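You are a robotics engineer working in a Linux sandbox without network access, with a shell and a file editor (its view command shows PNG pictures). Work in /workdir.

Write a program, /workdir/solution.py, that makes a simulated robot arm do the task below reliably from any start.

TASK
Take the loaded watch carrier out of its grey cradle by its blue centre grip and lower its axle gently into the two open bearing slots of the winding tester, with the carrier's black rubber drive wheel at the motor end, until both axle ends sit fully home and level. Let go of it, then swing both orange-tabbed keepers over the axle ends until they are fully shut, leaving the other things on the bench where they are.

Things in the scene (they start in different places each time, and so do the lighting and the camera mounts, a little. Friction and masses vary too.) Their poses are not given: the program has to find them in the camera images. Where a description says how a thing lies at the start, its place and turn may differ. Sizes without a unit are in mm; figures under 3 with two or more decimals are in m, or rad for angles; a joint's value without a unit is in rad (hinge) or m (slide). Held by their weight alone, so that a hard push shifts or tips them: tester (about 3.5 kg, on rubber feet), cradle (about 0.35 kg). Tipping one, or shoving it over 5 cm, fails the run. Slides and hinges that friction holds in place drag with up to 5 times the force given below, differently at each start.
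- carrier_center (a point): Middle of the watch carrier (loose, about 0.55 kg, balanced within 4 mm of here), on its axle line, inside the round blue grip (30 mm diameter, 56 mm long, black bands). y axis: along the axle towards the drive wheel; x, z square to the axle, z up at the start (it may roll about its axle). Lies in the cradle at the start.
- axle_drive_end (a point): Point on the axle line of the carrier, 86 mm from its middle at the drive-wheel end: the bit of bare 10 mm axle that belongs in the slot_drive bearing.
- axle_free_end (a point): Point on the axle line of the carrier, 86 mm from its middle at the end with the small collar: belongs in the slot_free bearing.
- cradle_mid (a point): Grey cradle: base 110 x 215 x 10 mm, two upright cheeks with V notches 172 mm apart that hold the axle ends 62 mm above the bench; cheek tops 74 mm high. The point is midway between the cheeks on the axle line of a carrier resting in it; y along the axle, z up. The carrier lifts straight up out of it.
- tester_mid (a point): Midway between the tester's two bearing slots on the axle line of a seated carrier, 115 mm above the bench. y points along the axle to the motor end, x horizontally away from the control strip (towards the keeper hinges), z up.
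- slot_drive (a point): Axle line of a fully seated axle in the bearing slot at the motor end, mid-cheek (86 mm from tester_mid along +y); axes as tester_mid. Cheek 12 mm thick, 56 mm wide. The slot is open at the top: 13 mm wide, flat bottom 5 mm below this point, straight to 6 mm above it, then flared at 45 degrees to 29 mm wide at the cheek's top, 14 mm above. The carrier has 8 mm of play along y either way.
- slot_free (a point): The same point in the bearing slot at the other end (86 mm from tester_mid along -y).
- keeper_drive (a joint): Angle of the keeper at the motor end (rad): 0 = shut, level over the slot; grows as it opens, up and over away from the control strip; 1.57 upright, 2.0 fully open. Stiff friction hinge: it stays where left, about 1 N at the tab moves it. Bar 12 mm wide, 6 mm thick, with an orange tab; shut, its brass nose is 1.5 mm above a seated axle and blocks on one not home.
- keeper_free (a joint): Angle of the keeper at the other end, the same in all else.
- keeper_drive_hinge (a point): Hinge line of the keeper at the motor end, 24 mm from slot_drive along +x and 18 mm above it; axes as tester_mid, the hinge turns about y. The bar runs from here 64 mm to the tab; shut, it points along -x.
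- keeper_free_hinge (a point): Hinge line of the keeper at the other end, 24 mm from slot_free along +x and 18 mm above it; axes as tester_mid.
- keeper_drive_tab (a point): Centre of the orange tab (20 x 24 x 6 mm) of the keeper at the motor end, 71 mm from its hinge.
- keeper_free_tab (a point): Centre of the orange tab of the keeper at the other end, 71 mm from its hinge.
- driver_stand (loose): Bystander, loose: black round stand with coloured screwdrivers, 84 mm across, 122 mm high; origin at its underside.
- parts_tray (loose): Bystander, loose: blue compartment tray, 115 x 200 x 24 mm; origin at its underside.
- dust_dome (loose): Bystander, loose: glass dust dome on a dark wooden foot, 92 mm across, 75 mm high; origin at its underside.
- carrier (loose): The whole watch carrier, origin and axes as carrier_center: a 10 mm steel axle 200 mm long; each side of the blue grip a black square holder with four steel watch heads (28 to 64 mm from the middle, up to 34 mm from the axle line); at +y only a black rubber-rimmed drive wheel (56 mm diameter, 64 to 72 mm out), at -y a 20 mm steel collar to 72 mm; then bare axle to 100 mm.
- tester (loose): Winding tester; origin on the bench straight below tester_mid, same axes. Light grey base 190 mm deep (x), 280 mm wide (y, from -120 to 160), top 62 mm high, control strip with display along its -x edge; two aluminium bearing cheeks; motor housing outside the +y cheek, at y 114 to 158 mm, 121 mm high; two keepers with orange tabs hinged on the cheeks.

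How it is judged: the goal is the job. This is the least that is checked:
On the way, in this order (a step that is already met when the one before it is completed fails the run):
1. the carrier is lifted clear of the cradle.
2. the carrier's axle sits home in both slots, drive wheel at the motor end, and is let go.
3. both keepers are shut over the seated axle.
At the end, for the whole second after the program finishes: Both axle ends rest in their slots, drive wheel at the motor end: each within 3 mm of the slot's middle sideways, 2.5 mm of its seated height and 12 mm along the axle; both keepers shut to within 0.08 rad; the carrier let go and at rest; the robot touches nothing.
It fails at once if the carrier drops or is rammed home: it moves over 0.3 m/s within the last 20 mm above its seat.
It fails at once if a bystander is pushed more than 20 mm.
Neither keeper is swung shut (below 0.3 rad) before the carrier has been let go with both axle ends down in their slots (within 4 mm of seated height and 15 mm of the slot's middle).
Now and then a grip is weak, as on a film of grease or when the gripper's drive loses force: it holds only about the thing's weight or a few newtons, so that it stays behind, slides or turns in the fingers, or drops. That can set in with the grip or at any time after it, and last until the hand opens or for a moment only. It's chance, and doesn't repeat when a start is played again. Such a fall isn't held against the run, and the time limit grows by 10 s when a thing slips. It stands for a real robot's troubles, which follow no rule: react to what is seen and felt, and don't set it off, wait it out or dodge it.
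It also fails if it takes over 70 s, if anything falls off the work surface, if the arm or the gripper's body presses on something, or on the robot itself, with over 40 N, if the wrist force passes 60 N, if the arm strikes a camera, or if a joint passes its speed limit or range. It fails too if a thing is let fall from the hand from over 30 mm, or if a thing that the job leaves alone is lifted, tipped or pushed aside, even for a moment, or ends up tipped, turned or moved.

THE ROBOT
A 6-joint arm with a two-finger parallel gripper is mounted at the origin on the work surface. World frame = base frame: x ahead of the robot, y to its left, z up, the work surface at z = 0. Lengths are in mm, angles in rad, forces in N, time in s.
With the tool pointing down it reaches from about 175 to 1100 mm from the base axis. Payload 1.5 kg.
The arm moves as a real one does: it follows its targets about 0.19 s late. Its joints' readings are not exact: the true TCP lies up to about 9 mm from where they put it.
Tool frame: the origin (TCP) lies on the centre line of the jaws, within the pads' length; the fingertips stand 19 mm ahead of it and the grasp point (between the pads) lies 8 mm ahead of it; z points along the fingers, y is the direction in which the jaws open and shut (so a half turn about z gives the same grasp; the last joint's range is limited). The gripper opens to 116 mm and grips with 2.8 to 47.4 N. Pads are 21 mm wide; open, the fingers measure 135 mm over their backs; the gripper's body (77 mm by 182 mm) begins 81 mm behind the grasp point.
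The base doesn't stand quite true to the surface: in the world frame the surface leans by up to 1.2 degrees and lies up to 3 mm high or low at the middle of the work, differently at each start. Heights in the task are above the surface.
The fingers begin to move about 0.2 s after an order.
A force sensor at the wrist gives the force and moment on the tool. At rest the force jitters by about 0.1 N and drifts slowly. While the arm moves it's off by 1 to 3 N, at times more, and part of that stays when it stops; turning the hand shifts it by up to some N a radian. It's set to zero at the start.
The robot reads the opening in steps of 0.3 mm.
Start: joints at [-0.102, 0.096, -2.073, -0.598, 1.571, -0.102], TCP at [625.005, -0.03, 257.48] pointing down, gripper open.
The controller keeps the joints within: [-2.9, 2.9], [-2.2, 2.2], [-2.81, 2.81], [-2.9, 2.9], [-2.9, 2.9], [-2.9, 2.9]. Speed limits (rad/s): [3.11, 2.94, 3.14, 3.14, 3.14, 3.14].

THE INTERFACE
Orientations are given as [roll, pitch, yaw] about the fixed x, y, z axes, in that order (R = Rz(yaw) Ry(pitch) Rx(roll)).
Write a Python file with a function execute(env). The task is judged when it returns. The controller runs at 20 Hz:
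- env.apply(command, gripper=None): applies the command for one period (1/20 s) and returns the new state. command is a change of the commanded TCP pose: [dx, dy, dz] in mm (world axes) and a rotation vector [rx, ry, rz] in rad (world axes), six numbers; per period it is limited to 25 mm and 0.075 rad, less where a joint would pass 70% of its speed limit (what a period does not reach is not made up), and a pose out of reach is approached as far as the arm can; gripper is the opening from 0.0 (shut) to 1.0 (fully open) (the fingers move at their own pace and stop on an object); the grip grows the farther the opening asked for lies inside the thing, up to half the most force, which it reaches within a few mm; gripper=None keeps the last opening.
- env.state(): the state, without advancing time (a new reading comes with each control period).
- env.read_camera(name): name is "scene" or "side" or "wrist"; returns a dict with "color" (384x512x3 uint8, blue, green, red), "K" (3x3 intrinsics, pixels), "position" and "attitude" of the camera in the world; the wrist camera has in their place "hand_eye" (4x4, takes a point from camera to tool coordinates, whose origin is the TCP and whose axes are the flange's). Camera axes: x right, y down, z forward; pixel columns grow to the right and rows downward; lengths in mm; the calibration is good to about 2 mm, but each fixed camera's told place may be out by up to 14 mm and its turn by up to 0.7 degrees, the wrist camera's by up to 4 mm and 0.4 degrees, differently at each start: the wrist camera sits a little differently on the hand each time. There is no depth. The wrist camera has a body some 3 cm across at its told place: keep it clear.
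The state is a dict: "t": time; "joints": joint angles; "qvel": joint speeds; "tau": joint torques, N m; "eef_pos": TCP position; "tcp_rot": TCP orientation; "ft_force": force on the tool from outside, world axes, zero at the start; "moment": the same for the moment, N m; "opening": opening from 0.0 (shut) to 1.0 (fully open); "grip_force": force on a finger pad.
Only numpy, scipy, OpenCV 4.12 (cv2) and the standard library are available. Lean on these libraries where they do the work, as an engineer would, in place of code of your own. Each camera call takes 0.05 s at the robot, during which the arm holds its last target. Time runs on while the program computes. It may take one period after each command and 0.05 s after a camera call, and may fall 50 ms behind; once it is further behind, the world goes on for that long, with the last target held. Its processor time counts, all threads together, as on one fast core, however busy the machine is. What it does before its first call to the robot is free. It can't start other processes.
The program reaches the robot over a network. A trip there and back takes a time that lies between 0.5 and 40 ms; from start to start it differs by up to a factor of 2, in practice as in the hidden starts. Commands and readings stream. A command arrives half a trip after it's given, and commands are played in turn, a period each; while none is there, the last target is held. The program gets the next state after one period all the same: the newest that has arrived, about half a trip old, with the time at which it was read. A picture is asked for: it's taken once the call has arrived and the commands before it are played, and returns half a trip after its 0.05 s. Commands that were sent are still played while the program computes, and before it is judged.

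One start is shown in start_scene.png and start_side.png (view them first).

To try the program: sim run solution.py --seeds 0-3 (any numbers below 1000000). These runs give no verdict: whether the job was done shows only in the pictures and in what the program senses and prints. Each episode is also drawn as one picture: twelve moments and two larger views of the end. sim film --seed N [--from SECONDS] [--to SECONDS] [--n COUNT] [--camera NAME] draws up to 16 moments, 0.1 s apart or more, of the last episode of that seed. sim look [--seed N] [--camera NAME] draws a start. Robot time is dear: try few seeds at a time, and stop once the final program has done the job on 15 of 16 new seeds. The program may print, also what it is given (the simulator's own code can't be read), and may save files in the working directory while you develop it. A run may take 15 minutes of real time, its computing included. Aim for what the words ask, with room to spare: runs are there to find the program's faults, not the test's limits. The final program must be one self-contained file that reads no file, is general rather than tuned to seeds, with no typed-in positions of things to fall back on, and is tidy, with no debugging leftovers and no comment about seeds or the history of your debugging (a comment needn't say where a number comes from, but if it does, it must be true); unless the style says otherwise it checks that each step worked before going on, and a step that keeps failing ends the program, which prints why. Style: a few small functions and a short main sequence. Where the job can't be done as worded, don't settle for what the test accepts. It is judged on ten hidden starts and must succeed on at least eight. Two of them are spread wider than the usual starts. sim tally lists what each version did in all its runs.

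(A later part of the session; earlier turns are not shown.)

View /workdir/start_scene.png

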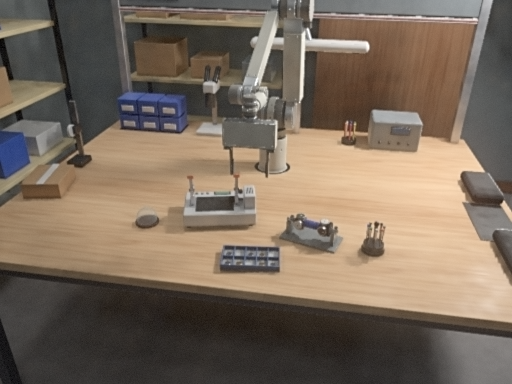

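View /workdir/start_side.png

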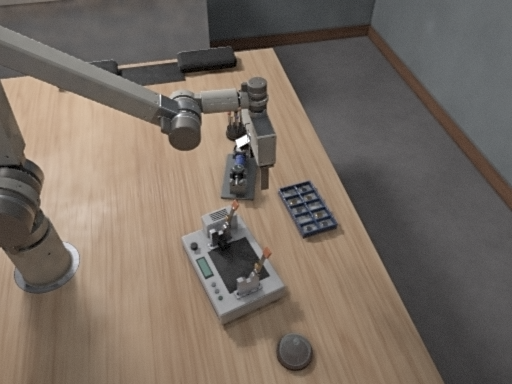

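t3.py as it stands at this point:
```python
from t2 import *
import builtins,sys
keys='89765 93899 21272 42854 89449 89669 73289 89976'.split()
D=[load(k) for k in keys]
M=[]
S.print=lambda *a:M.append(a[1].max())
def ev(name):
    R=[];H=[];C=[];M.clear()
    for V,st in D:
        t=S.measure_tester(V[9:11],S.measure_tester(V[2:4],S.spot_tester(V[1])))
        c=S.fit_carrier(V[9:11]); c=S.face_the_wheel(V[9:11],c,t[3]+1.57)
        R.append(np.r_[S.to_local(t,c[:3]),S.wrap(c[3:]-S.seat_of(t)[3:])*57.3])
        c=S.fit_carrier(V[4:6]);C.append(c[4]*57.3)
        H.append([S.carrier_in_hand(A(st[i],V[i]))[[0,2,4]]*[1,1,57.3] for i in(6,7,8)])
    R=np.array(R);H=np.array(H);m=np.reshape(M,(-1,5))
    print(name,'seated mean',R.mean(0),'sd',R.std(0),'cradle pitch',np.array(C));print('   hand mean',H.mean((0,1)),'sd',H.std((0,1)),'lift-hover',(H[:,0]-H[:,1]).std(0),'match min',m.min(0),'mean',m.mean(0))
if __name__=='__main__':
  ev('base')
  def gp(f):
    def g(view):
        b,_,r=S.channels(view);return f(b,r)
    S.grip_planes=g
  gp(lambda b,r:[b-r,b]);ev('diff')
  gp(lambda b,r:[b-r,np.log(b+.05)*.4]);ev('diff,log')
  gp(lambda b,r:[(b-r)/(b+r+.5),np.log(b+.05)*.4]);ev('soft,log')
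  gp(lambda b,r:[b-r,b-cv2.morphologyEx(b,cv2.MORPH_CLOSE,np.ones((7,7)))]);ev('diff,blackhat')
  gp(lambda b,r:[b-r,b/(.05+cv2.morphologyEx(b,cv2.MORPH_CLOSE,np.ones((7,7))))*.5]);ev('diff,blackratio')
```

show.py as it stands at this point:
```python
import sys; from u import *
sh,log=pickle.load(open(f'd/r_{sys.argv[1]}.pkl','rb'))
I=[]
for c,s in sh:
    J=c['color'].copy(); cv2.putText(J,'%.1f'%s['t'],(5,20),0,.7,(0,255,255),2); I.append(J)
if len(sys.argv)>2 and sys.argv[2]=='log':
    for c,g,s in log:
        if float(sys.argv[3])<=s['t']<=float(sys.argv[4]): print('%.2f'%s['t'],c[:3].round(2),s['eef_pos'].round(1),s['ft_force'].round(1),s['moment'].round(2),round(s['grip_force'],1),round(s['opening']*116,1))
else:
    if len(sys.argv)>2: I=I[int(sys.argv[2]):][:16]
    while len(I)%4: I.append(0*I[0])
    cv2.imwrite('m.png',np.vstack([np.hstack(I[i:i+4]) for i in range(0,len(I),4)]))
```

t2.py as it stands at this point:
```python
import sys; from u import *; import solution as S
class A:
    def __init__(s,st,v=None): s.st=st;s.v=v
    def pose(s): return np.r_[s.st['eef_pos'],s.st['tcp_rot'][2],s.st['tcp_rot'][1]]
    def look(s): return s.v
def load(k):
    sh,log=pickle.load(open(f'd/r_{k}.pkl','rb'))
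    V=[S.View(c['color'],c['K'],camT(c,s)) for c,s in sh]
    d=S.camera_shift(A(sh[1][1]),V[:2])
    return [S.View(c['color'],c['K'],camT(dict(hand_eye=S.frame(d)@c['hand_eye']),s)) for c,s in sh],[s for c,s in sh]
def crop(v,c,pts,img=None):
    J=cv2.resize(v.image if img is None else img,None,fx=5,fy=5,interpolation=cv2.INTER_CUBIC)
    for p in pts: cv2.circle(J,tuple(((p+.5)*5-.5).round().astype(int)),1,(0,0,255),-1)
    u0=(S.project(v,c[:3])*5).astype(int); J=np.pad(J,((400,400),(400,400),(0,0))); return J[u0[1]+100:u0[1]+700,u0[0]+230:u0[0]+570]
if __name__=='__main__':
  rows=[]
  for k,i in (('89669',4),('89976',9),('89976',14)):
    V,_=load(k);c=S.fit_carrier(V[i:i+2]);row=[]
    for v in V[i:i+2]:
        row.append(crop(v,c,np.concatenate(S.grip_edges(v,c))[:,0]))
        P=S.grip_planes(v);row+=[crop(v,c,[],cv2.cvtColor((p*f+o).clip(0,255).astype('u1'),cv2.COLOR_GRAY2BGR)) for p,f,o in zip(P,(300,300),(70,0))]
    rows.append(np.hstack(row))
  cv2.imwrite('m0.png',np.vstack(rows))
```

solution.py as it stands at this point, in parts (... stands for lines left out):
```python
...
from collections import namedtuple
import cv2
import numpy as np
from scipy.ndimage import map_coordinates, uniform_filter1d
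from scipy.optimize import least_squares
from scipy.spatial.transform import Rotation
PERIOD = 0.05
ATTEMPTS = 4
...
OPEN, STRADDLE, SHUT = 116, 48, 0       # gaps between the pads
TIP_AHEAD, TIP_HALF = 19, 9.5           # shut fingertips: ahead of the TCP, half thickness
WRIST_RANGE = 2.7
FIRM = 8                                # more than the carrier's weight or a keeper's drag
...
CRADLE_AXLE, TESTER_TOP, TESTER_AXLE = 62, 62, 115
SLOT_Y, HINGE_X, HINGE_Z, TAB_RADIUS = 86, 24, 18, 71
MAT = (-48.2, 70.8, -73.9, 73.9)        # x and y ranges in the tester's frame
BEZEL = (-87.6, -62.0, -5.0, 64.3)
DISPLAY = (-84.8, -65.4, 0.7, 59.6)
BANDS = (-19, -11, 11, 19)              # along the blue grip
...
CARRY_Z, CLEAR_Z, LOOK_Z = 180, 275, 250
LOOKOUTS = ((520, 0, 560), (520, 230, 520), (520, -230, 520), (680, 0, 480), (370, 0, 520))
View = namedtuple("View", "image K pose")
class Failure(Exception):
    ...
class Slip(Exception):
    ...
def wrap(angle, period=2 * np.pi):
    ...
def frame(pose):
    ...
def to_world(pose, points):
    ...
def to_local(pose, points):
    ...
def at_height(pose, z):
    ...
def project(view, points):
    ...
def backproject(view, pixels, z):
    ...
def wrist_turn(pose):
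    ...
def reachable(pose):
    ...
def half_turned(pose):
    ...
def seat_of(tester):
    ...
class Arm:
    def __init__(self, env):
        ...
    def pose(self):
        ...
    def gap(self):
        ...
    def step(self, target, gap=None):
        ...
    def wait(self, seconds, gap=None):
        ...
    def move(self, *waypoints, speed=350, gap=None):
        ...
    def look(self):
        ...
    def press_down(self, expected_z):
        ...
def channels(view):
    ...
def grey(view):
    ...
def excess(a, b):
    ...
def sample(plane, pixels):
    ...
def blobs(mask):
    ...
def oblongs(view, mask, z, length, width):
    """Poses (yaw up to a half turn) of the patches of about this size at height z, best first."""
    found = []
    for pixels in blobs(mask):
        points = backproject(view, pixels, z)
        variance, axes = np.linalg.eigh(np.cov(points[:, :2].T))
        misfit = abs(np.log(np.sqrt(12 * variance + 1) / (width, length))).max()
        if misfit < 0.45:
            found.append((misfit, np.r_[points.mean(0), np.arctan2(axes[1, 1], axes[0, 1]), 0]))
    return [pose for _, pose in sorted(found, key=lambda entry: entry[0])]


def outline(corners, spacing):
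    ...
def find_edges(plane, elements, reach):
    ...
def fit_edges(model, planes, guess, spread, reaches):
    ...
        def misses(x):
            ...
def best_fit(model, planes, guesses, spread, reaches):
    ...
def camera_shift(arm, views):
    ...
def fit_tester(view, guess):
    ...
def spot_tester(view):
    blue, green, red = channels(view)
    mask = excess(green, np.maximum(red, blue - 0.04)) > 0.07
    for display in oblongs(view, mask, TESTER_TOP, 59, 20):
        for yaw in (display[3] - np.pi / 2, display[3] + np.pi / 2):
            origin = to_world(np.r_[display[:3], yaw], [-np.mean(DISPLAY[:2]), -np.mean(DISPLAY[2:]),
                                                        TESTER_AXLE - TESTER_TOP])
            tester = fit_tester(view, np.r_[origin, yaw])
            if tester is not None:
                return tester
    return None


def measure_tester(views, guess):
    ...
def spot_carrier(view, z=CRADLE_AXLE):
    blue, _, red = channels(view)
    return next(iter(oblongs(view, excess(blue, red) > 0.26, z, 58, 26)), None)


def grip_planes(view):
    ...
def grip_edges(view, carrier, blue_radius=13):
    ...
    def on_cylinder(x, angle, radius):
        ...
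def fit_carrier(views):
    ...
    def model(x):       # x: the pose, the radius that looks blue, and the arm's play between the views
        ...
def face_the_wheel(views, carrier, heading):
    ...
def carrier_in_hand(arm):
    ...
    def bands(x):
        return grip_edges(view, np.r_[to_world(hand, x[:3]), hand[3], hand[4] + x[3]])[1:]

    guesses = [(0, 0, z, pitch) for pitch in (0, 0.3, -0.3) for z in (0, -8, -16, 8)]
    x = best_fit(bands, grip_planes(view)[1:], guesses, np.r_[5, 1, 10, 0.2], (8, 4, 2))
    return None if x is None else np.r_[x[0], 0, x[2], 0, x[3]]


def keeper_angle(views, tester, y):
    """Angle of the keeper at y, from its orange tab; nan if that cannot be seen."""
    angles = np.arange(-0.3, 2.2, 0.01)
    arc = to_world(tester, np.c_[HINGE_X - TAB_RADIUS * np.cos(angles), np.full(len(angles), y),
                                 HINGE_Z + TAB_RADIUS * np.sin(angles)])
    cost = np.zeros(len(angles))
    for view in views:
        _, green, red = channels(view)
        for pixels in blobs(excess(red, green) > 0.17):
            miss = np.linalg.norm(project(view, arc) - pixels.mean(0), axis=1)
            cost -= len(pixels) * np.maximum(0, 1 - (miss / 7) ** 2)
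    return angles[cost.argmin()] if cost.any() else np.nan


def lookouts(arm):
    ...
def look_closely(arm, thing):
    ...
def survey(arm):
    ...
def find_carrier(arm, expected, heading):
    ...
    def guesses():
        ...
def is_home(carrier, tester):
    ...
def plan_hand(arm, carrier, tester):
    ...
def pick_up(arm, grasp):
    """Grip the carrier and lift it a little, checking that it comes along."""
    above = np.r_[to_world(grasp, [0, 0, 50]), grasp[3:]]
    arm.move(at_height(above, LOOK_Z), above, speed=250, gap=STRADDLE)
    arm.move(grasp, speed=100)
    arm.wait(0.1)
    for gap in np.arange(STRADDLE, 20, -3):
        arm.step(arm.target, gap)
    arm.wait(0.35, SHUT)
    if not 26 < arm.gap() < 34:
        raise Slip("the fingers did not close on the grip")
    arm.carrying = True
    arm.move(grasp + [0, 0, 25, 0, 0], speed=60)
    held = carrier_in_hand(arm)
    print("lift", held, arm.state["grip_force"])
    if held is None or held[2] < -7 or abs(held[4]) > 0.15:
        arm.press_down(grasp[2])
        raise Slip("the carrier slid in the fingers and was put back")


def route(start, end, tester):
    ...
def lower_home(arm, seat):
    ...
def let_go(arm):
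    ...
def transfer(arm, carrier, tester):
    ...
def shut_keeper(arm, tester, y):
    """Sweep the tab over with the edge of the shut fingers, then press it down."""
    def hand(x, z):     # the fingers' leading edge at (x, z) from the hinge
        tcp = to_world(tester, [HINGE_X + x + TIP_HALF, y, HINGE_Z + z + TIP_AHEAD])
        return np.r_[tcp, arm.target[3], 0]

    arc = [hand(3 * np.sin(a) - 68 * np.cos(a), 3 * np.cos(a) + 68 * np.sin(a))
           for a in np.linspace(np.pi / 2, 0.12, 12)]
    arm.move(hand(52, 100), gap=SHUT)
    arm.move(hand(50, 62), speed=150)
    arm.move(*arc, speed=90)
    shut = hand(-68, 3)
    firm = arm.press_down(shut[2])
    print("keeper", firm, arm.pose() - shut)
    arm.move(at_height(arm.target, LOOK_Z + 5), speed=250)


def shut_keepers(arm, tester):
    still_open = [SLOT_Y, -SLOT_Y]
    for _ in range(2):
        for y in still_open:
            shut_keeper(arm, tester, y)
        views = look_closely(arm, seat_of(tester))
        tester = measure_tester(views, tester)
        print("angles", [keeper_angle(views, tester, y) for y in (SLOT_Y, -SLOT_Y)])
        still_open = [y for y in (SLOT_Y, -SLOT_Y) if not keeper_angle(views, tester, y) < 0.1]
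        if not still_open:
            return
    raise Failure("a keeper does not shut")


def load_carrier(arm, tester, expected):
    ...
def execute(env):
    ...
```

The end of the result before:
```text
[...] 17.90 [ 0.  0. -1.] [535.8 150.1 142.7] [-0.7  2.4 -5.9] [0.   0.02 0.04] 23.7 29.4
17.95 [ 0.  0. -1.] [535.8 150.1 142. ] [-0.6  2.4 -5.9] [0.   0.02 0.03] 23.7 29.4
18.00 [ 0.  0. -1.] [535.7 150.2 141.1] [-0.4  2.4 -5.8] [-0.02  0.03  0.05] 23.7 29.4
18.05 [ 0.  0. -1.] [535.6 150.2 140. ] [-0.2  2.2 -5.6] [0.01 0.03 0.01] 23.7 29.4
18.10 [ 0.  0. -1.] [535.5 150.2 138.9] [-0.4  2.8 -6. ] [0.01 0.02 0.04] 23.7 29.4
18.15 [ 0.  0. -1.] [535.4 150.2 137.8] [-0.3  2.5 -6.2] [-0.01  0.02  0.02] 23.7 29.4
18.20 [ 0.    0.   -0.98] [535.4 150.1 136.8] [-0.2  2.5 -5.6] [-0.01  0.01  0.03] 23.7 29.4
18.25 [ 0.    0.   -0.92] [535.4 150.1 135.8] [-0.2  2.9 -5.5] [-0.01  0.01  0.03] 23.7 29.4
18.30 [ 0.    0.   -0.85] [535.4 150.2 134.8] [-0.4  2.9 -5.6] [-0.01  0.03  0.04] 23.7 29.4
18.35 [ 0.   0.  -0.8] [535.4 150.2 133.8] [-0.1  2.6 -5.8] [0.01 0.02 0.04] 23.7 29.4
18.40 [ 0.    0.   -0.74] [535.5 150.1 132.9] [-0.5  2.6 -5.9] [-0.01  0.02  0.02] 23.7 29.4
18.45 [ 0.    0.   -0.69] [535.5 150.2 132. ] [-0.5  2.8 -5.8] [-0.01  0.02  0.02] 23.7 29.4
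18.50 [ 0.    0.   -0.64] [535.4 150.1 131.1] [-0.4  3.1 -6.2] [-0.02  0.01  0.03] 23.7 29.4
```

```bash
cd /workdir; cat > t5.py <<'E'
from t3 import *
def mk(sides,ysp):
  def cih(arm):
    view, hand = arm.look(), arm.pose()
    k=0 if sides else 1
    def bands(x):
        return S.grip_edges(view, np.r_[S.to_world(hand, x[:3]), hand[3], hand[4] + x[3]],x[4])[k:]
    guesses = [(0, 0, z, pitch,13) for pitch in (0, 0.3, -0.3) for z in (0, -8, -16, 8)]
    x = S.best_fit(bands, S.grip_planes(view)[k:], guesses, np.r_[5, ysp, 10, 0.2,2], (8, 4, 2))
    return np.r_[x[0], 0, x[2], 0, x[3]]
  return cih
for a in((0,.001),(1,.001),(1,1)):
    S.carrier_in_hand=mk(*a);ev(str(a))
for k in keys:
    sh,log=pickle.load(open(f'd/r_{k}.pkl','rb'))
    t0,t1=sh[5][1]['t'],sh[6][1]['t']
    L=[s for c,g,s in log if t0<s['t']<t1];P=np.array([s['eef_pos'] for s in L]);i=P[:,2].argmin()
    F=np.array([s['ft_force'] for s in L]);G=np.array([s['grip_force'] for s in L])
    m=(P[:,2]<P[i,2]+36)&(G==0)
    print(k,np.linalg.norm(P[m,:2]-P[i,:2],axis=1).max(),abs(F[m]-F[m][-3]).max(0),'closing',abs(F[G>0][:8]-F[m][-3]).max(0))
E
python3 t5.py
```

```text
(0, 0.001) seated mean [ 0.471  0.843 -0.524 -0.052 -1.09 ] sd [0.765 1.438 0.706 0.171 0.817] cradle pitch [-2.114  0.55  -1.757  0.135  0.492 -0.336 -0.275 -0.701]
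   hand mean [ 0.043 -1.426 -0.459] sd [0.929 1.889 1.005] lift-hover [0.256 0.384 0.325] match min [0.871 0.898 0.841 0.875 0.875] mean [0.94  0.949 0.906 0.918 0.926]
(1, 0.001) seated mean [ 0.471  0.843 -0.524 -0.052 -1.09 ] sd [0.765 1.438 0.706 0.171 0.817] cradle pitch [-2.114  0.55  -1.757  0.135  0.492 -0.336 -0.275 -0.701]
   hand mean [ 0.215 -1.14  -0.643] sd [0.982 1.94  1.099] lift-hover [0.341 0.561 0.37 ] match min [0.871 0.898 0.672 0.688 0.68 ] mean [0.94  0.949 0.71  0.724 0.739]
(1, 1) seated mean [ 0.471  0.843 -0.524 -0.052 -1.09 ] sd [0.765 1.438 0.706 0.171 0.817] cradle pitch [-2.114  0.55  -1.757  0.135  0.492 -0.336 -0.275 -0.701]
   hand mean [ 0.585 -0.534 -1.086] sd [0.767 1.293 1.257] lift-hover [0.746 1.123 1.004] match min [0.871 0.898 0.68  0.703 0.68 ] mean [0.94  0.949 0.714 0.729 0.746]
89765 0.43161951270672216 [0.72  0.878 0.88 ] closing [4.098 1.082 0.89 ]
93899 0.5304191227908518 [0.54  0.562 0.969] closing [0.646 0.506 0.362]
21272 0.6923491721064571 [0.847 0.631 1.16 ] closing [2.503 0.778 2.273]
42854 1.1841221533376212 [1.023 0.841 0.765] closing [4.703 0.6   2.52 ]
89449 0.6177946508413527 [0.652 0.934 0.847] closing [3.517 1.024 1.078]
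89669 1.1207993012966742 [0.634 0.64  0.741] closing [4.319 0.571 2.617]
73289 0.6824708395121093 [0.6   1.01  1.037] closing [3.608 1.022 1.852]
89976 0.8595914852528316 [0.644 0.624 0.752] closing [0.414 0.534 1.881]
```

```bash
cd /workdir; python3 - <<'E'
s=open('solution.py').read()
def rep(a,b):
    global s
    assert s.count(a)==1,a
    s=s.replace(a,b)
def between(a,b,new):
    global s
    i=s.index(a);j=s.index(b,i);s=s[:i]+new+s[j:]
between('    def bands(x)','def keeper_angle','''    def bands(x):
        return grip_edges(view, np.r_[to_world(hand, [x[0], 0, x[1]]), hand[3], hand[4] + x[2]])[1:]

    guesses = [(0, z, pitch) for pitch in (0, 0.3, -0.3) for z in (0, -8, -16, 8)]
    x = best_fit(bands, grip_planes(view)[1:], guesses, np.r_[5, 10, 0.2], (8, 4, 2))
    return None if x is None else np.r_[x[0], 0, x[1], 0, x[2]]


''')
rep('HINGE_Z + TAB_RADIUS * np.sin(angles)])','HINGE_Z + 3 + TAB_RADIUS * np.sin(angles)])')
rep('''then press it down."""''','''then press it down; True if it felt shut."""''')
rep('''    firm = arm.press_down(shut[2])
    print("keeper", firm, arm.pose() - shut)
    arm.move(at_height(arm.target, LOOK_Z + 5), speed=250)
''','''    felt_shut = arm.press_down(shut[2]) and arm.pose()[2] < shut[2] + 4
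    print("keeper", felt_shut, arm.pose() - shut)
    arm.move(at_height(arm.target, LOOK_Z + 5), speed=250)
    return felt_shut
''')
rep('''        for y in still_open:
            shut_keeper(arm, tester, y)
''','''        doubtful = [y for y in still_open if not shut_keeper(arm, tester, y)]
''')
rep('''        still_open = [y for y in (SLOT_Y, -SLOT_Y) if not keeper_angle(views, tester, y) < 0.1]''','''        still_open = [y for y in (SLOT_Y, -SLOT_Y)
                      if y in doubtful or not keeper_angle(views, tester, y) < 0.12]''')
open('solution.py','w').write(s)
E
cat > go.sh <<'E'
cat solution.py rec.py $2 > dev.py; sim run dev.py --seeds $1 | sed 's/np.float64//g; s/0000000000[0-9]*//g; s/9999999999[0-9]*//g; s/(forces smo.*limit)//' | grep -v -e drawn -e printed: -e 'match \[0.[89][0-9]* *\]'
E
sh go.sh 8-15
```

```text
seed 8: ran (41.81 s, 0.58 s of it while the program computed)
  peaks : {'wrist_N': 23.38, 'joint_speed': 0.53}
    5.1083 shift [ 0.787  1.384 -0.802] tester [470.742 205.275 112.056   0.169] [(1.75), (1.98)]
    8.2167 carrier [ 449.279 -229.428   58.994    1.482   -0.025] [ -94.326 -424.889  -53.062] [-0.258 -0.025]
    lift [ 0.202  0.    -1.281  0.     0.017] 23.699606359004974
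    seat [ 0.379  0.    -1.038  0.     0.013] [ 0.214  0.    -1.174  0.     0.011] True [ 2.098  0.126 -1.248 -0.001  0.001] -1.3836796848737123
    25.025 carrier [471.867 205.266 110.877   1.739  -0.02 ] [ 1.107 -0.199 -1.179] [-0.001 -0.02 ]
    tester [471.738 204.856 112.729   0.168] [ 0.196  0.382 -1.851]
    keeper True [ 1.433  0.309 -1.775  0.     0.001]
    keeper True [ 1.506  0.057 -1.382  0.    -0.   ]
    angles [(-0.04), (2.7755575615628914e-16)]
    Done: the carrier is home and both keepers are shut.
    d/r_71389.pkl
seed 9: ran (10.24 s, 0.09 s of it while the program computed)
  peaks : {'wrist_N': 1.15, 'joint_speed': 0.27}
    Stopped: the pads, the tester and the carrier were not all seen.
    d/r_48879.pkl
seed 10: ran (42.13 s, 0.62 s of it while the program computed)
  peaks : {'wrist_N': 24.18, 'joint_speed': 0.47}
    6.5667 shift [ 2.143  2.57  -2.755] tester [481.409 137.587 115.542  -0.207] [(1.96), nan]
    9.25 carrier [ 455.821 -113.511   61.171    1.814   -0.027] [  26.575 -250.996  -54.371] [ 0.45  -0.027]
    lift [-0.567  0.    -2.047  0.    -0.008] 23.69986206293106
    seat [ 0.006  0.    -1.117  0.    -0.019] [ 0.031  0.    -1.026  0.    -0.002] True [ 2.055  0.135 -0.447 -0.    -0.002] -0.35633696957515326
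    25.6 carrier [482.122 137.785 114.718   1.359  -0.003] [ 0.656  0.34  -0.823] [-0.005 -0.003]
    tester [481.694 138.222 115.796  -0.207] [ 0.508 -0.34  -1.078]
    keeper True [ 1.492 -0.045 -0.054  0.    -0.001]
    keeper True [ 1.47  -0.158 -0.741 -0.    -0.001]
    angles [(-0.03), (2.7755575615628914e-16)]
    Done: the carrier is home and both keepers are shut.
    d/r_1789.pkl
seed 11: ran (41.88 s, 0.61 s of it while the program computed)
  peaks : {'wrist_N': 21.82, 'joint_speed': 0.37}
    4.9333 shift [ 2.948 -1.332 -2.917] tester [475.554  99.693 107.567  -0.282] [(1.71), nan]
    7.7917 carrier [ 442.139 -256.728   58.272    1.312   -0.007] [  67.221 -351.617  -49.295] [ 0.024 -0.007]
    lift [-0.608  0.    -2.511  0.     0.001] 23.700101673603058
    seat [-0.696  0.    -2.635  0.     0.002] [-0.533  0.    -2.222  0.     0.011] True [ 0.797  0.21  -0.484  0.    -0.002] -0.07176206715136857
    24.6917 carrier [474.367 100.656 107.888   1.288  -0.019] [-1.408  0.594  0.321] [ 0.    -0.019]
    tester [475.601  99.738 107.347  -0.283] [-1.441  0.538  0.542]
    keeper True [ 1.424 -0.055 -2.322  0.    -0.001]
    keeper True [ 1.5   -0.313 -1.318  0.    -0.   ]
    angles [(0.04), (2.7755575615628914e-16)]
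    Done: the carrier is home and both keepers are shut.
    d/r_70031.pkl
seed 12: ran (42.72 s, 0.68 s of it while the program computed)
  peaks : {'wrist_N': 26.66, 'joint_speed': 0.52}
    5.0917 shift [-1.39   0.346  1.651] tester [ 417.143 -134.835  112.236   -0.194] [(1.71), nan]
    8.2667 carrier [536.311 273.754  56.842   1.302  -0.005] [ 38.113 423.903 -55.394] [-0.075 -0.005]
    lift [ 0.076  0.    -2.626  0.     0.011] 23.699300587177277
    seat [ 0.044  0.    -2.406  0.     0.017] [ 0.167  0.    -2.28   0.    -0.003] True [ 1.952 -0.459 -0.892  0.001  0.001] -0.7661113146451726
    25.4917 carrier [ 415.769 -133.915  112.374    1.38    -0.023] [-1.526  0.638  0.138] [ 0.003 -0.023]
    tester [ 417.29  -134.738  112.046   -0.194] [-1.651  0.514  0.328]
    keeper True [ 1.485 -0.3   -2.533 -0.     0.   ]
    keeper True [ 1.393 -0.567 -1.194 -0.001  0.001]
    angles [(0.02), (0.01)]
    Done: the carrier is home and both keepers are shut.
    d/r_66927.pkl
seed 13: ran (43.48 s, 0.64 s of it while the program computed)
  peaks : {'wrist_N': 21.63, 'joint_speed': 0.53}
    5.2583 shift [-0.096 -2.157  0.234] tester [ 503.913 -261.876  112.309   -0.141] [nan, (1.99)]
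    8.6 carrier [549.296 256.461  60.537   1.221  -0.006] [-27.964 519.569 -51.772] [-0.208 -0.006]
    lift [ 0.033  0.    -0.776  0.    -0.004] 23.69610160589218
    seat [-0.369  0.    -1.414  0.     0.005] [-0.092  0.    -0.93   0.    -0.018] True [ 1.59  -0.8   -1.667 -0.001  0.002] -1.1832067687740704
    26.175 carrier [ 505.517 -261.811  110.883    1.432   -0.02 ] [ 1.579  0.291 -1.426] [ 0.002 -0.02 ]
    tester [ 503.544 -262.102  112.318   -0.142] [ 1.912  0.568 -1.435]
    keeper True [ 1.413 -0.292 -1.432  0.     0.001]
    keeper True [ 1.33  -0.532 -2.246 -0.     0.001]
    angles [(-0.03), (2.7755575615628914e-16)]
    Done: the carrier is home and both keepers are shut.
    d/r_44782.pkl
seed 14: ran (43.21 s, 0.58 s of it while the program computed)
  peaks : {'wrist_N': 23.57, 'joint_speed': 0.36}
    5.0417 shift [ 1.603 -0.86  -0.282] tester [ 485.73  -117.021  111.781    0.214] [(1.88), (1.77)]
    8.05 carrier [648.888 241.055  55.661   1.712   0.009] [235.546 315.209 -56.119] [-0.073  0.009]
    lift [-0.748  0.    -5.787  0.    -0.013] 23.699289858341217
    seat [-0.948  0.    -6.07   0.    -0.012] [-1.08   0.    -6.129  0.     0.005] True [ 1.757 -0.701 -1.442  0.    -0.003] -1.500953721292916
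    25.9667 carrier [ 485.656 -118.335  110.762    1.781    0.012] [-0.352 -1.268 -1.019] [-0.004  0.012]
    tester [ 486.548 -116.994  112.09     0.215] [-1.157 -1.12  -1.328]
    keeper True [ 1.544 -0.142 -3.194 -0.001 -0.001]
    keeper True [ 1.477 -0.159 -1.731 -0.001 -0.001]
    angles [(-0.14), (2.7755575615628914e-16)]
    Done: the carrier is home and both keepers are shut.
    d/r_34049.pkl
seed 15: ran (43.27 s, 0.55 s of it while the program computed)
  peaks : {'wrist_N': 23.42, 'joint_speed': 0.35}
    5.0083 shift [-0.285  3.696  1.329] tester [490.624 122.606 110.946  -0.272] [(2.), nan]
    8.15 carrier [ 561.641 -303.77    51.157    1.463   -0.042] [ 182.863 -391.665  -59.789] [ 0.164 -0.042]
    lift [-0.193  0.    -2.132  0.    -0.014] 23.700031042099
    seat [-0.195  0.    -2.105  0.    -0.014] [-0.38   0.    -2.434  0.     0.001] True [ 2.283  0.147 -1.261 -0.    -0.002] -1.590269743550266
    26.0833 carrier [492.108 122.014 109.393   1.302  -0.01 ] [ 1.589 -0.172 -1.553] [ 0.003 -0.01 ]
    tester [490.913 122.891 111.012  -0.272] [ 1.387 -0.523 -1.619]
    keeper True [ 1.496 -0.037 -0.625  0.    -0.002]
    keeper True [ 1.472 -0.295 -3.031  0.    -0.   ]
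    angles [(-0.00), (2.7755575615628914e-16)]
    Done: the carrier is home and both keepers are shut.
    d/r_88553.pkl
8 run
```

```bash
cd /workdir; python3 show.py 48879; cat > t6.py <<'E'
from t2 import *
_f=S.fit_edges
def fe(*a):
    r=_f(*a);print("   fit",*r);return r
S.fit_edges=fe
for k in sys.argv[1:]:
  sh,log=pickle.load(open(f'd/r_{k}.pkl','rb'))
  V=[S.View(c['color'],c['K'],camT(c,s)) for c,s in sh]
  for i in range(1,6 if len(V)<8 else 3): print(i,S.camera_shift(A(sh[i][1]),V[:i+1]),S.spot_tester(V[i]),S.spot_carrier(V[i]))
E
python3 t6.py 48879 1789
```

View /workdir/m.png

```text
   fit [-0.253 -1.76  -0.187] 1.0
   fit [ 456.525 -265.143  118.143    0.169] 0.902542372881356
1 [-0.253 -1.76  -0.187] [ 456.525 -265.143  118.143    0.169] None
   fit [-0.239 -1.753 -0.214] 1.0
2 [-0.239 -1.753 -0.214] None None
   fit [-0.222 -1.743 -0.22 ] 1.0
   fit [ 457.251 -263.127  116.44     0.168] 0.9576271186440678
3 [-0.222 -1.743 -0.22 ] [ 457.251 -263.127  116.44     0.168] None
   fit [-0.215 -1.779 -0.128] 1.0
4 [-0.215 -1.779 -0.128] None None
   fit [-0.21  -1.775 -0.141] 1.0
   fit [ 455.477 -265.511  114.223    0.17 ] 0.902542372881356
5 [-0.21  -1.775 -0.141] [ 455.477 -265.511  114.223    0.17 ] None
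   fit [-4.344 -4.414 12.169] 0.6285714285714286
   fit [478.259 144.246 115.45   -0.208] 0.9110169491525424
1 None [478.259 144.246 115.45   -0.208] [ 452.525 -112.276   62.       1.784    0.   ]
   fit [ 2.143  2.57  -2.755] 1.0
   fit [478.809 141.643 111.63   -0.204] 0.9279661016949152
2 [ 2.143  2.57  -2.755] [478.809 141.643 111.63   -0.204] [ 455.035 -119.65    62.       1.757    0.   ]
```

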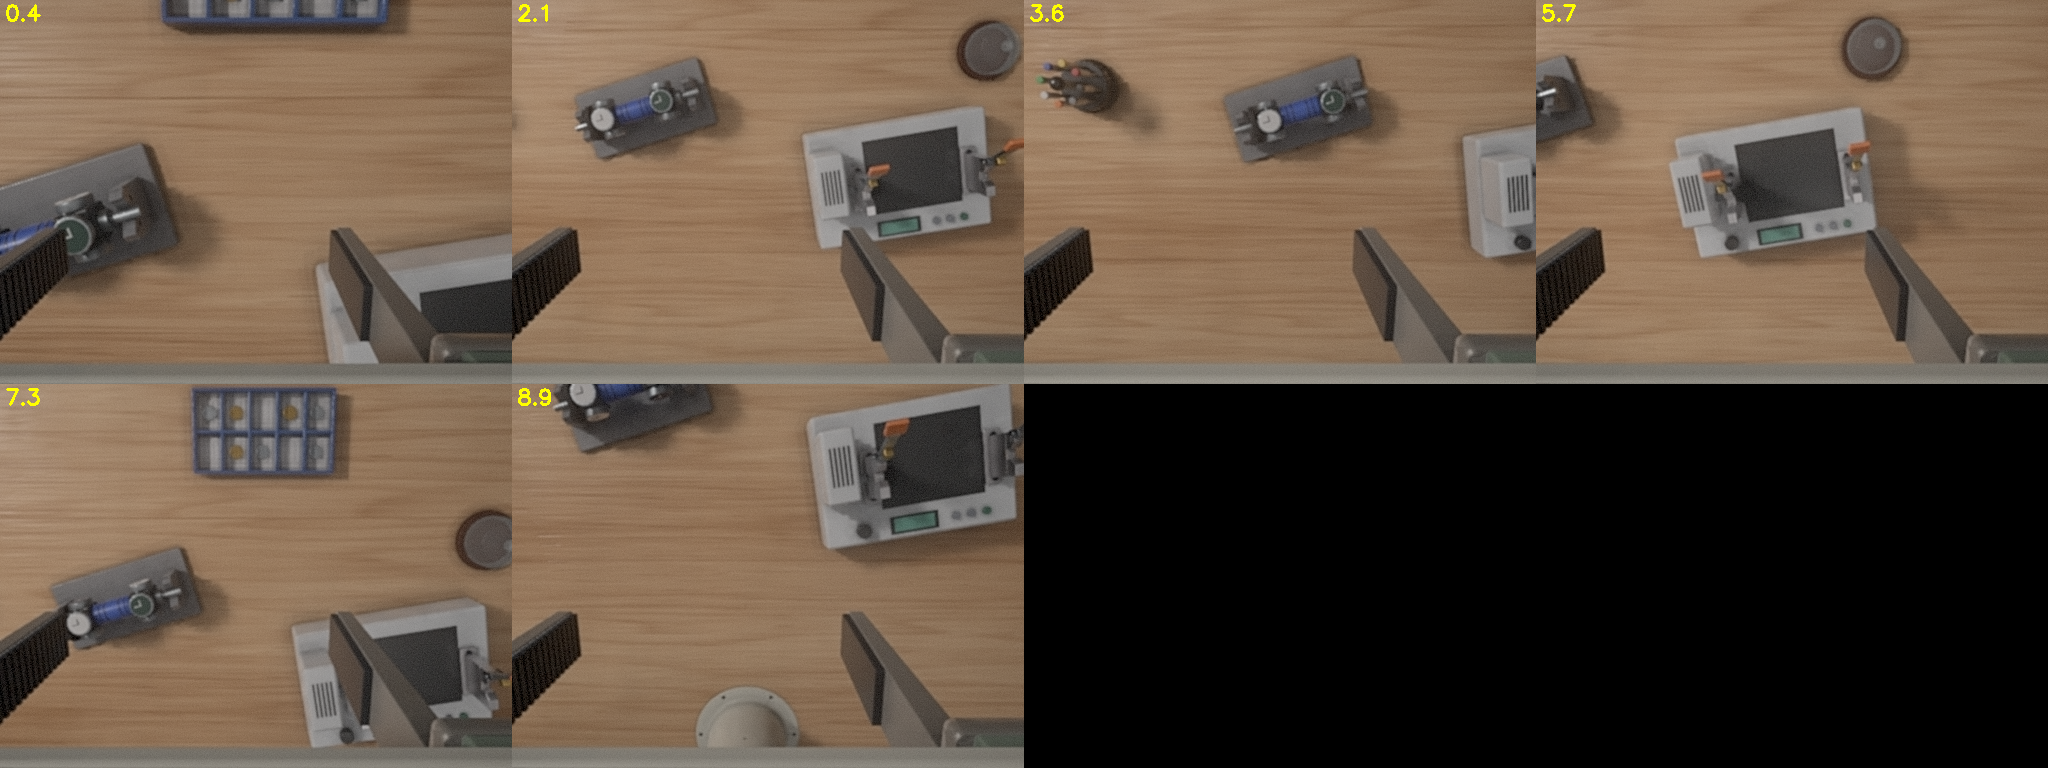

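```bash
cd /workdir; python3 - <<'E'
s=open('solution.py').read()
def rep(a,b):
    global s
    assert s.count(a)==1,a
    s=s.replace(a,b)
def between(a,b,new):
    global s
    i=s.index(a);j=s.index(b,i);s=s[:i]+new+s[j:]
between('def blobs','        points = backproject','''def blobs(plane, levels):
    """The pixels of each patch that exceeds a level, for several levels as the light varies."""
    plane = cv2.morphologyEx(plane, cv2.MORPH_CLOSE, np.ones((5, 5)))
    for level in levels:
        count, labels, stats, _ = cv2.connectedComponentsWithStats(np.uint8(plane > level))
        for k in range(1, count):
            x, y, width, height, area = stats[k]
            if 60 < area < 10000:
                yield np.argwhere(labels[y:y + height, x:x + width] == k)[:, ::-1] + (x, y)


def oblongs(view, patches, z, length, width):
    """Poses (yaw up to a half turn) of the patches of about this size at height z, best first."""
    found = []
    for pixels in patches:
''')
rep('''        if misfit < 0.45:''','''        fill = len(pixels) / (12 * np.sqrt(np.linalg.det(np.cov(pixels.T))) + 1)
        if misfit < 0.45 and fill > 0.8:''')
rep('''    mask = excess(green, np.maximum(red, blue - 0.04)) > 0.07
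    for display in oblongs(view, mask,''','''    patches = blobs(excess(green, np.maximum(red, blue - 0.04)), (0.03, 0.06, 0.09))
    for display in oblongs(view, patches,''')
rep('''    return next(iter(oblongs(view, excess(blue, red) > 0.26, z, 58, 26)), None)''','''    patches = blobs(excess(blue, red), (0.08, 0.14, 0.2, 0.28))
    return next(iter(oblongs(view, patches, z, 58, 28)), None)''')
rep('blobs(excess(red, green) > 0.17)','blobs(excess(red, green), (0.16, 0.2, 0.24))')
rep('held[2] < -7','held[2] < -10')
rep('y) < 0.12]','y) < 0.2]')
open('solution.py','w').write(s)
E
cat > t7.py <<'E'
from t2 import *
import glob,time
S.print=lambda *a:None
for f in sorted(glob.glob('d/r_*.pkl')):
  k=f[4:-4]
  sh,log=pickle.load(open(f,'rb'))
  V=[S.View(c['color'],c['K'],camT(c,s)) for c,s in sh]
  v=V[1];t0=time.time();t=S.spot_tester(v);c=S.spot_carrier(v);dt=time.time()-t0;b,g,r=S.channels(v)
  at=lambda p,P:float(S.sample(cv2.blur(p,(7,7)),S.project(v,P[None]))[0])
  o=S.excess(r,g);e=S.channels(V[-1]);oe=S.excess(e[2],e[1])
  print(k,t is not None,c[:4],'blue %.2f'%at(S.excess(b,r),c[:3]),'green %.2f'%at(S.excess(g,np.maximum(r,b-.04)),S.to_world(t,[-75,30,-53])),'wood %.2f tab %.2f'%(np.percentile(oe,90),np.sort(oe.ravel())[-500]),'%.2f'%dt,end=' ')
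  if len(V)>12 and k!='1789':
    V,st=load(k);t=S.measure_tester(V[-2:],S.measure_tester(V[2:4],t));print(np.array([S.keeper_angle(V[-2:],t,y) for y in(86,-86)]),end='')
    c=S.fit_carrier(V[4:6]);c=S.face_the_wheel(V[4:6],c,None)
    angle = np.linspace(-0.9, 0.9, 15);rim = np.c_[np.full(15, 68), 27 * np.sin(angle), 27 * np.cos(angle)]
    for vs,c in ((V[4:6],c),(V[9:11],S.face_the_wheel(V[9:11],S.fit_carrier(V[9:11]),t[3]+1.57))):
      a,b=(np.nanmedian([S.sample(S.grey(view), S.project(view, S.to_world(end, rim))) for view in vs]) for end in (c, S.half_turned(c)));print(' wheel %.2f'%np.log(b/a),end='')
  print()
c=sh[0][0]
print([(s,S.spot_carrier(S.View(cv2.imread(f'w/{s}.png'),c['K'],camT(c,sh[0][1])))) for s in range(20,50)])
E
python3 t7.py
```

```text
1789 True [ 452.679 -112.228   62.       1.775] blue 0.36 green 0.08 wood 0.10 tab 0.23 0.08 
21272 True [ 606.085 -130.684   62.       1.25 ] blue 0.37 green 0.08 wood 0.09 tab 0.21 0.06 [0. 0.] wheel 0.08 wheel 0.22
34049 True [642.944 248.617  62.      1.681] blue 0.26 green 0.09 wood 0.08 tab 0.22 0.06 [-0.1  -0.01] wheel 0.19 wheel 0.07
42854 True [544.302 228.417  62.      1.343] blue 0.32 green 0.08 wood 0.09 tab 0.22 0.06 [-0.07  0.04] wheel 0.26 wheel 0.22
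44782 True [551.017 260.564  62.      1.255] blue 0.30 green 0.08 wood 0.10 tab 0.21 0.07 [-0.03  0.  ] wheel 0.21 wheel 0.41
48879 True [562.288 168.719  62.      1.833] blue 0.25 green 0.09 wood 0.11 tab 0.14 0.06 
66927 True [537.826 285.211  62.      1.33 ] blue 0.32 green 0.09 wood 0.10 tab 0.22 0.05 [0.02 0.01] wheel 0.28 wheel 0.87
70031 True [ 433.348 -267.952   62.       1.235] blue 0.41 green 0.08 wood 0.10 tab 0.24 0.06 [0.04 0.  ] wheel 0.14 wheel 0.28
71389 True [ 444.689 -239.472   62.       1.459] blue 0.34 green 0.08 wood 0.10 tab 0.22 0.06 [-0.08  0.  ] wheel 0.59 wheel -0.17
73289 True [ 496.286 -204.803   62.       1.424] blue 0.35 green 0.07 wood 0.10 tab 0.21 0.06 [-0.03 -0.01] wheel 0.36 wheel 0.40
88553 True [ 554.997 -304.12    62.       1.452] blue 0.41 green 0.08 wood 0.08 tab 0.23 0.07 [-0.01  0.  ] wheel 0.12 wheel 0.22
89449 True [553.764 -83.179  62.      1.325] blue 0.33 green 0.07 wood 0.10 tab 0.24 0.06 [ 0.   -0.01] wheel 0.08 wheel 0.22
89669 True [465.166 163.321  62.      1.272] blue 0.36 green 0.09 wood 0.08 tab 0.25 0.07 [-0.02  0.  ] wheel 0.18 wheel 0.62
89765 True [ 582.154 -151.955   62.       1.711] blue 0.36 green 0.07 wood 0.11 tab 0.21 0.07 [0. 0.] wheel 0.13 wheel 0.39
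89976 True [455.78   93.442  62.      1.785] blue 0.39 green 0.08 wood 0.10 tab 0.21 0.07 [0.   0.01] wheel 0.04 wheel 0.38
93899 True [419.555 256.408  62.      1.584] blue 0.35 green 0.08 wood 0.09 tab 0.23 0.07 [-0.03 -0.03] wheel 0.17 wheel -0.06
[(20, array([467.314, 136.657,  62.   ,   2.06 ,   0.   ])), (21, None), (22, array([484.565,  78.919,  62.   ,   1.853,   0.   ])), (23, array([ 624.105, -137.104,   62.   ,    1.344,    0.   ])), (24, array([529.036, 134.002,  62.   ,   1.653,   0.   ])), (25, array([ 540.172, -161.247,   62.   ,    1.595,    0.   ])), (26, None), (27, None), (28, array([496.053, -81.67 ,  62.   ,   1.867,   0.   ])), (29, array([ 506.897, -176.836,   62.   ,   -2.384,    0.   ])), (30, array([ 503.952, -181.374,   62.   ,    0.893,    0.   ])), (31, array([584.627, 116.199,  62.   ,   1.297,   0.   ])), (32, array([514.786,  86.851,  62.   ,   1.742,   0.   ])), (33, array([592.732, 136.438,  62.   ,   1.525,   0.   ])), (34, array([ 536.474, -170.962,   62.   ,    1.791,    0.   ])), (35, None), (36, array([ 600.436, -232.063,   62.   ,    1.563,    0.   ])), (37, array([503.52 ,  87.03 ,  62.   ,   1.242,   0.   ])), (38, None), (39, array([481.001, 128.308,  62.   ,   1.41 ,   0.   ])), (40, array([527.572, 140.697,  62.   ,   2.215,   0.   ])), (41, array([604.401, -72.919,  62.   ,   1.615,   0.   ])), (42, array([ 605.814, -202.564,   62.   ,    1.689,    0.   ])), (43, None), (44, None), (45, array([ 561.86 , -165.018,   62.   ,    1.576,    0.   ])), (46, array([ 641.337, -180.069,   62.   ,    1.699,    0.   ])), (47, None), (48, None), (49, None)]
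```

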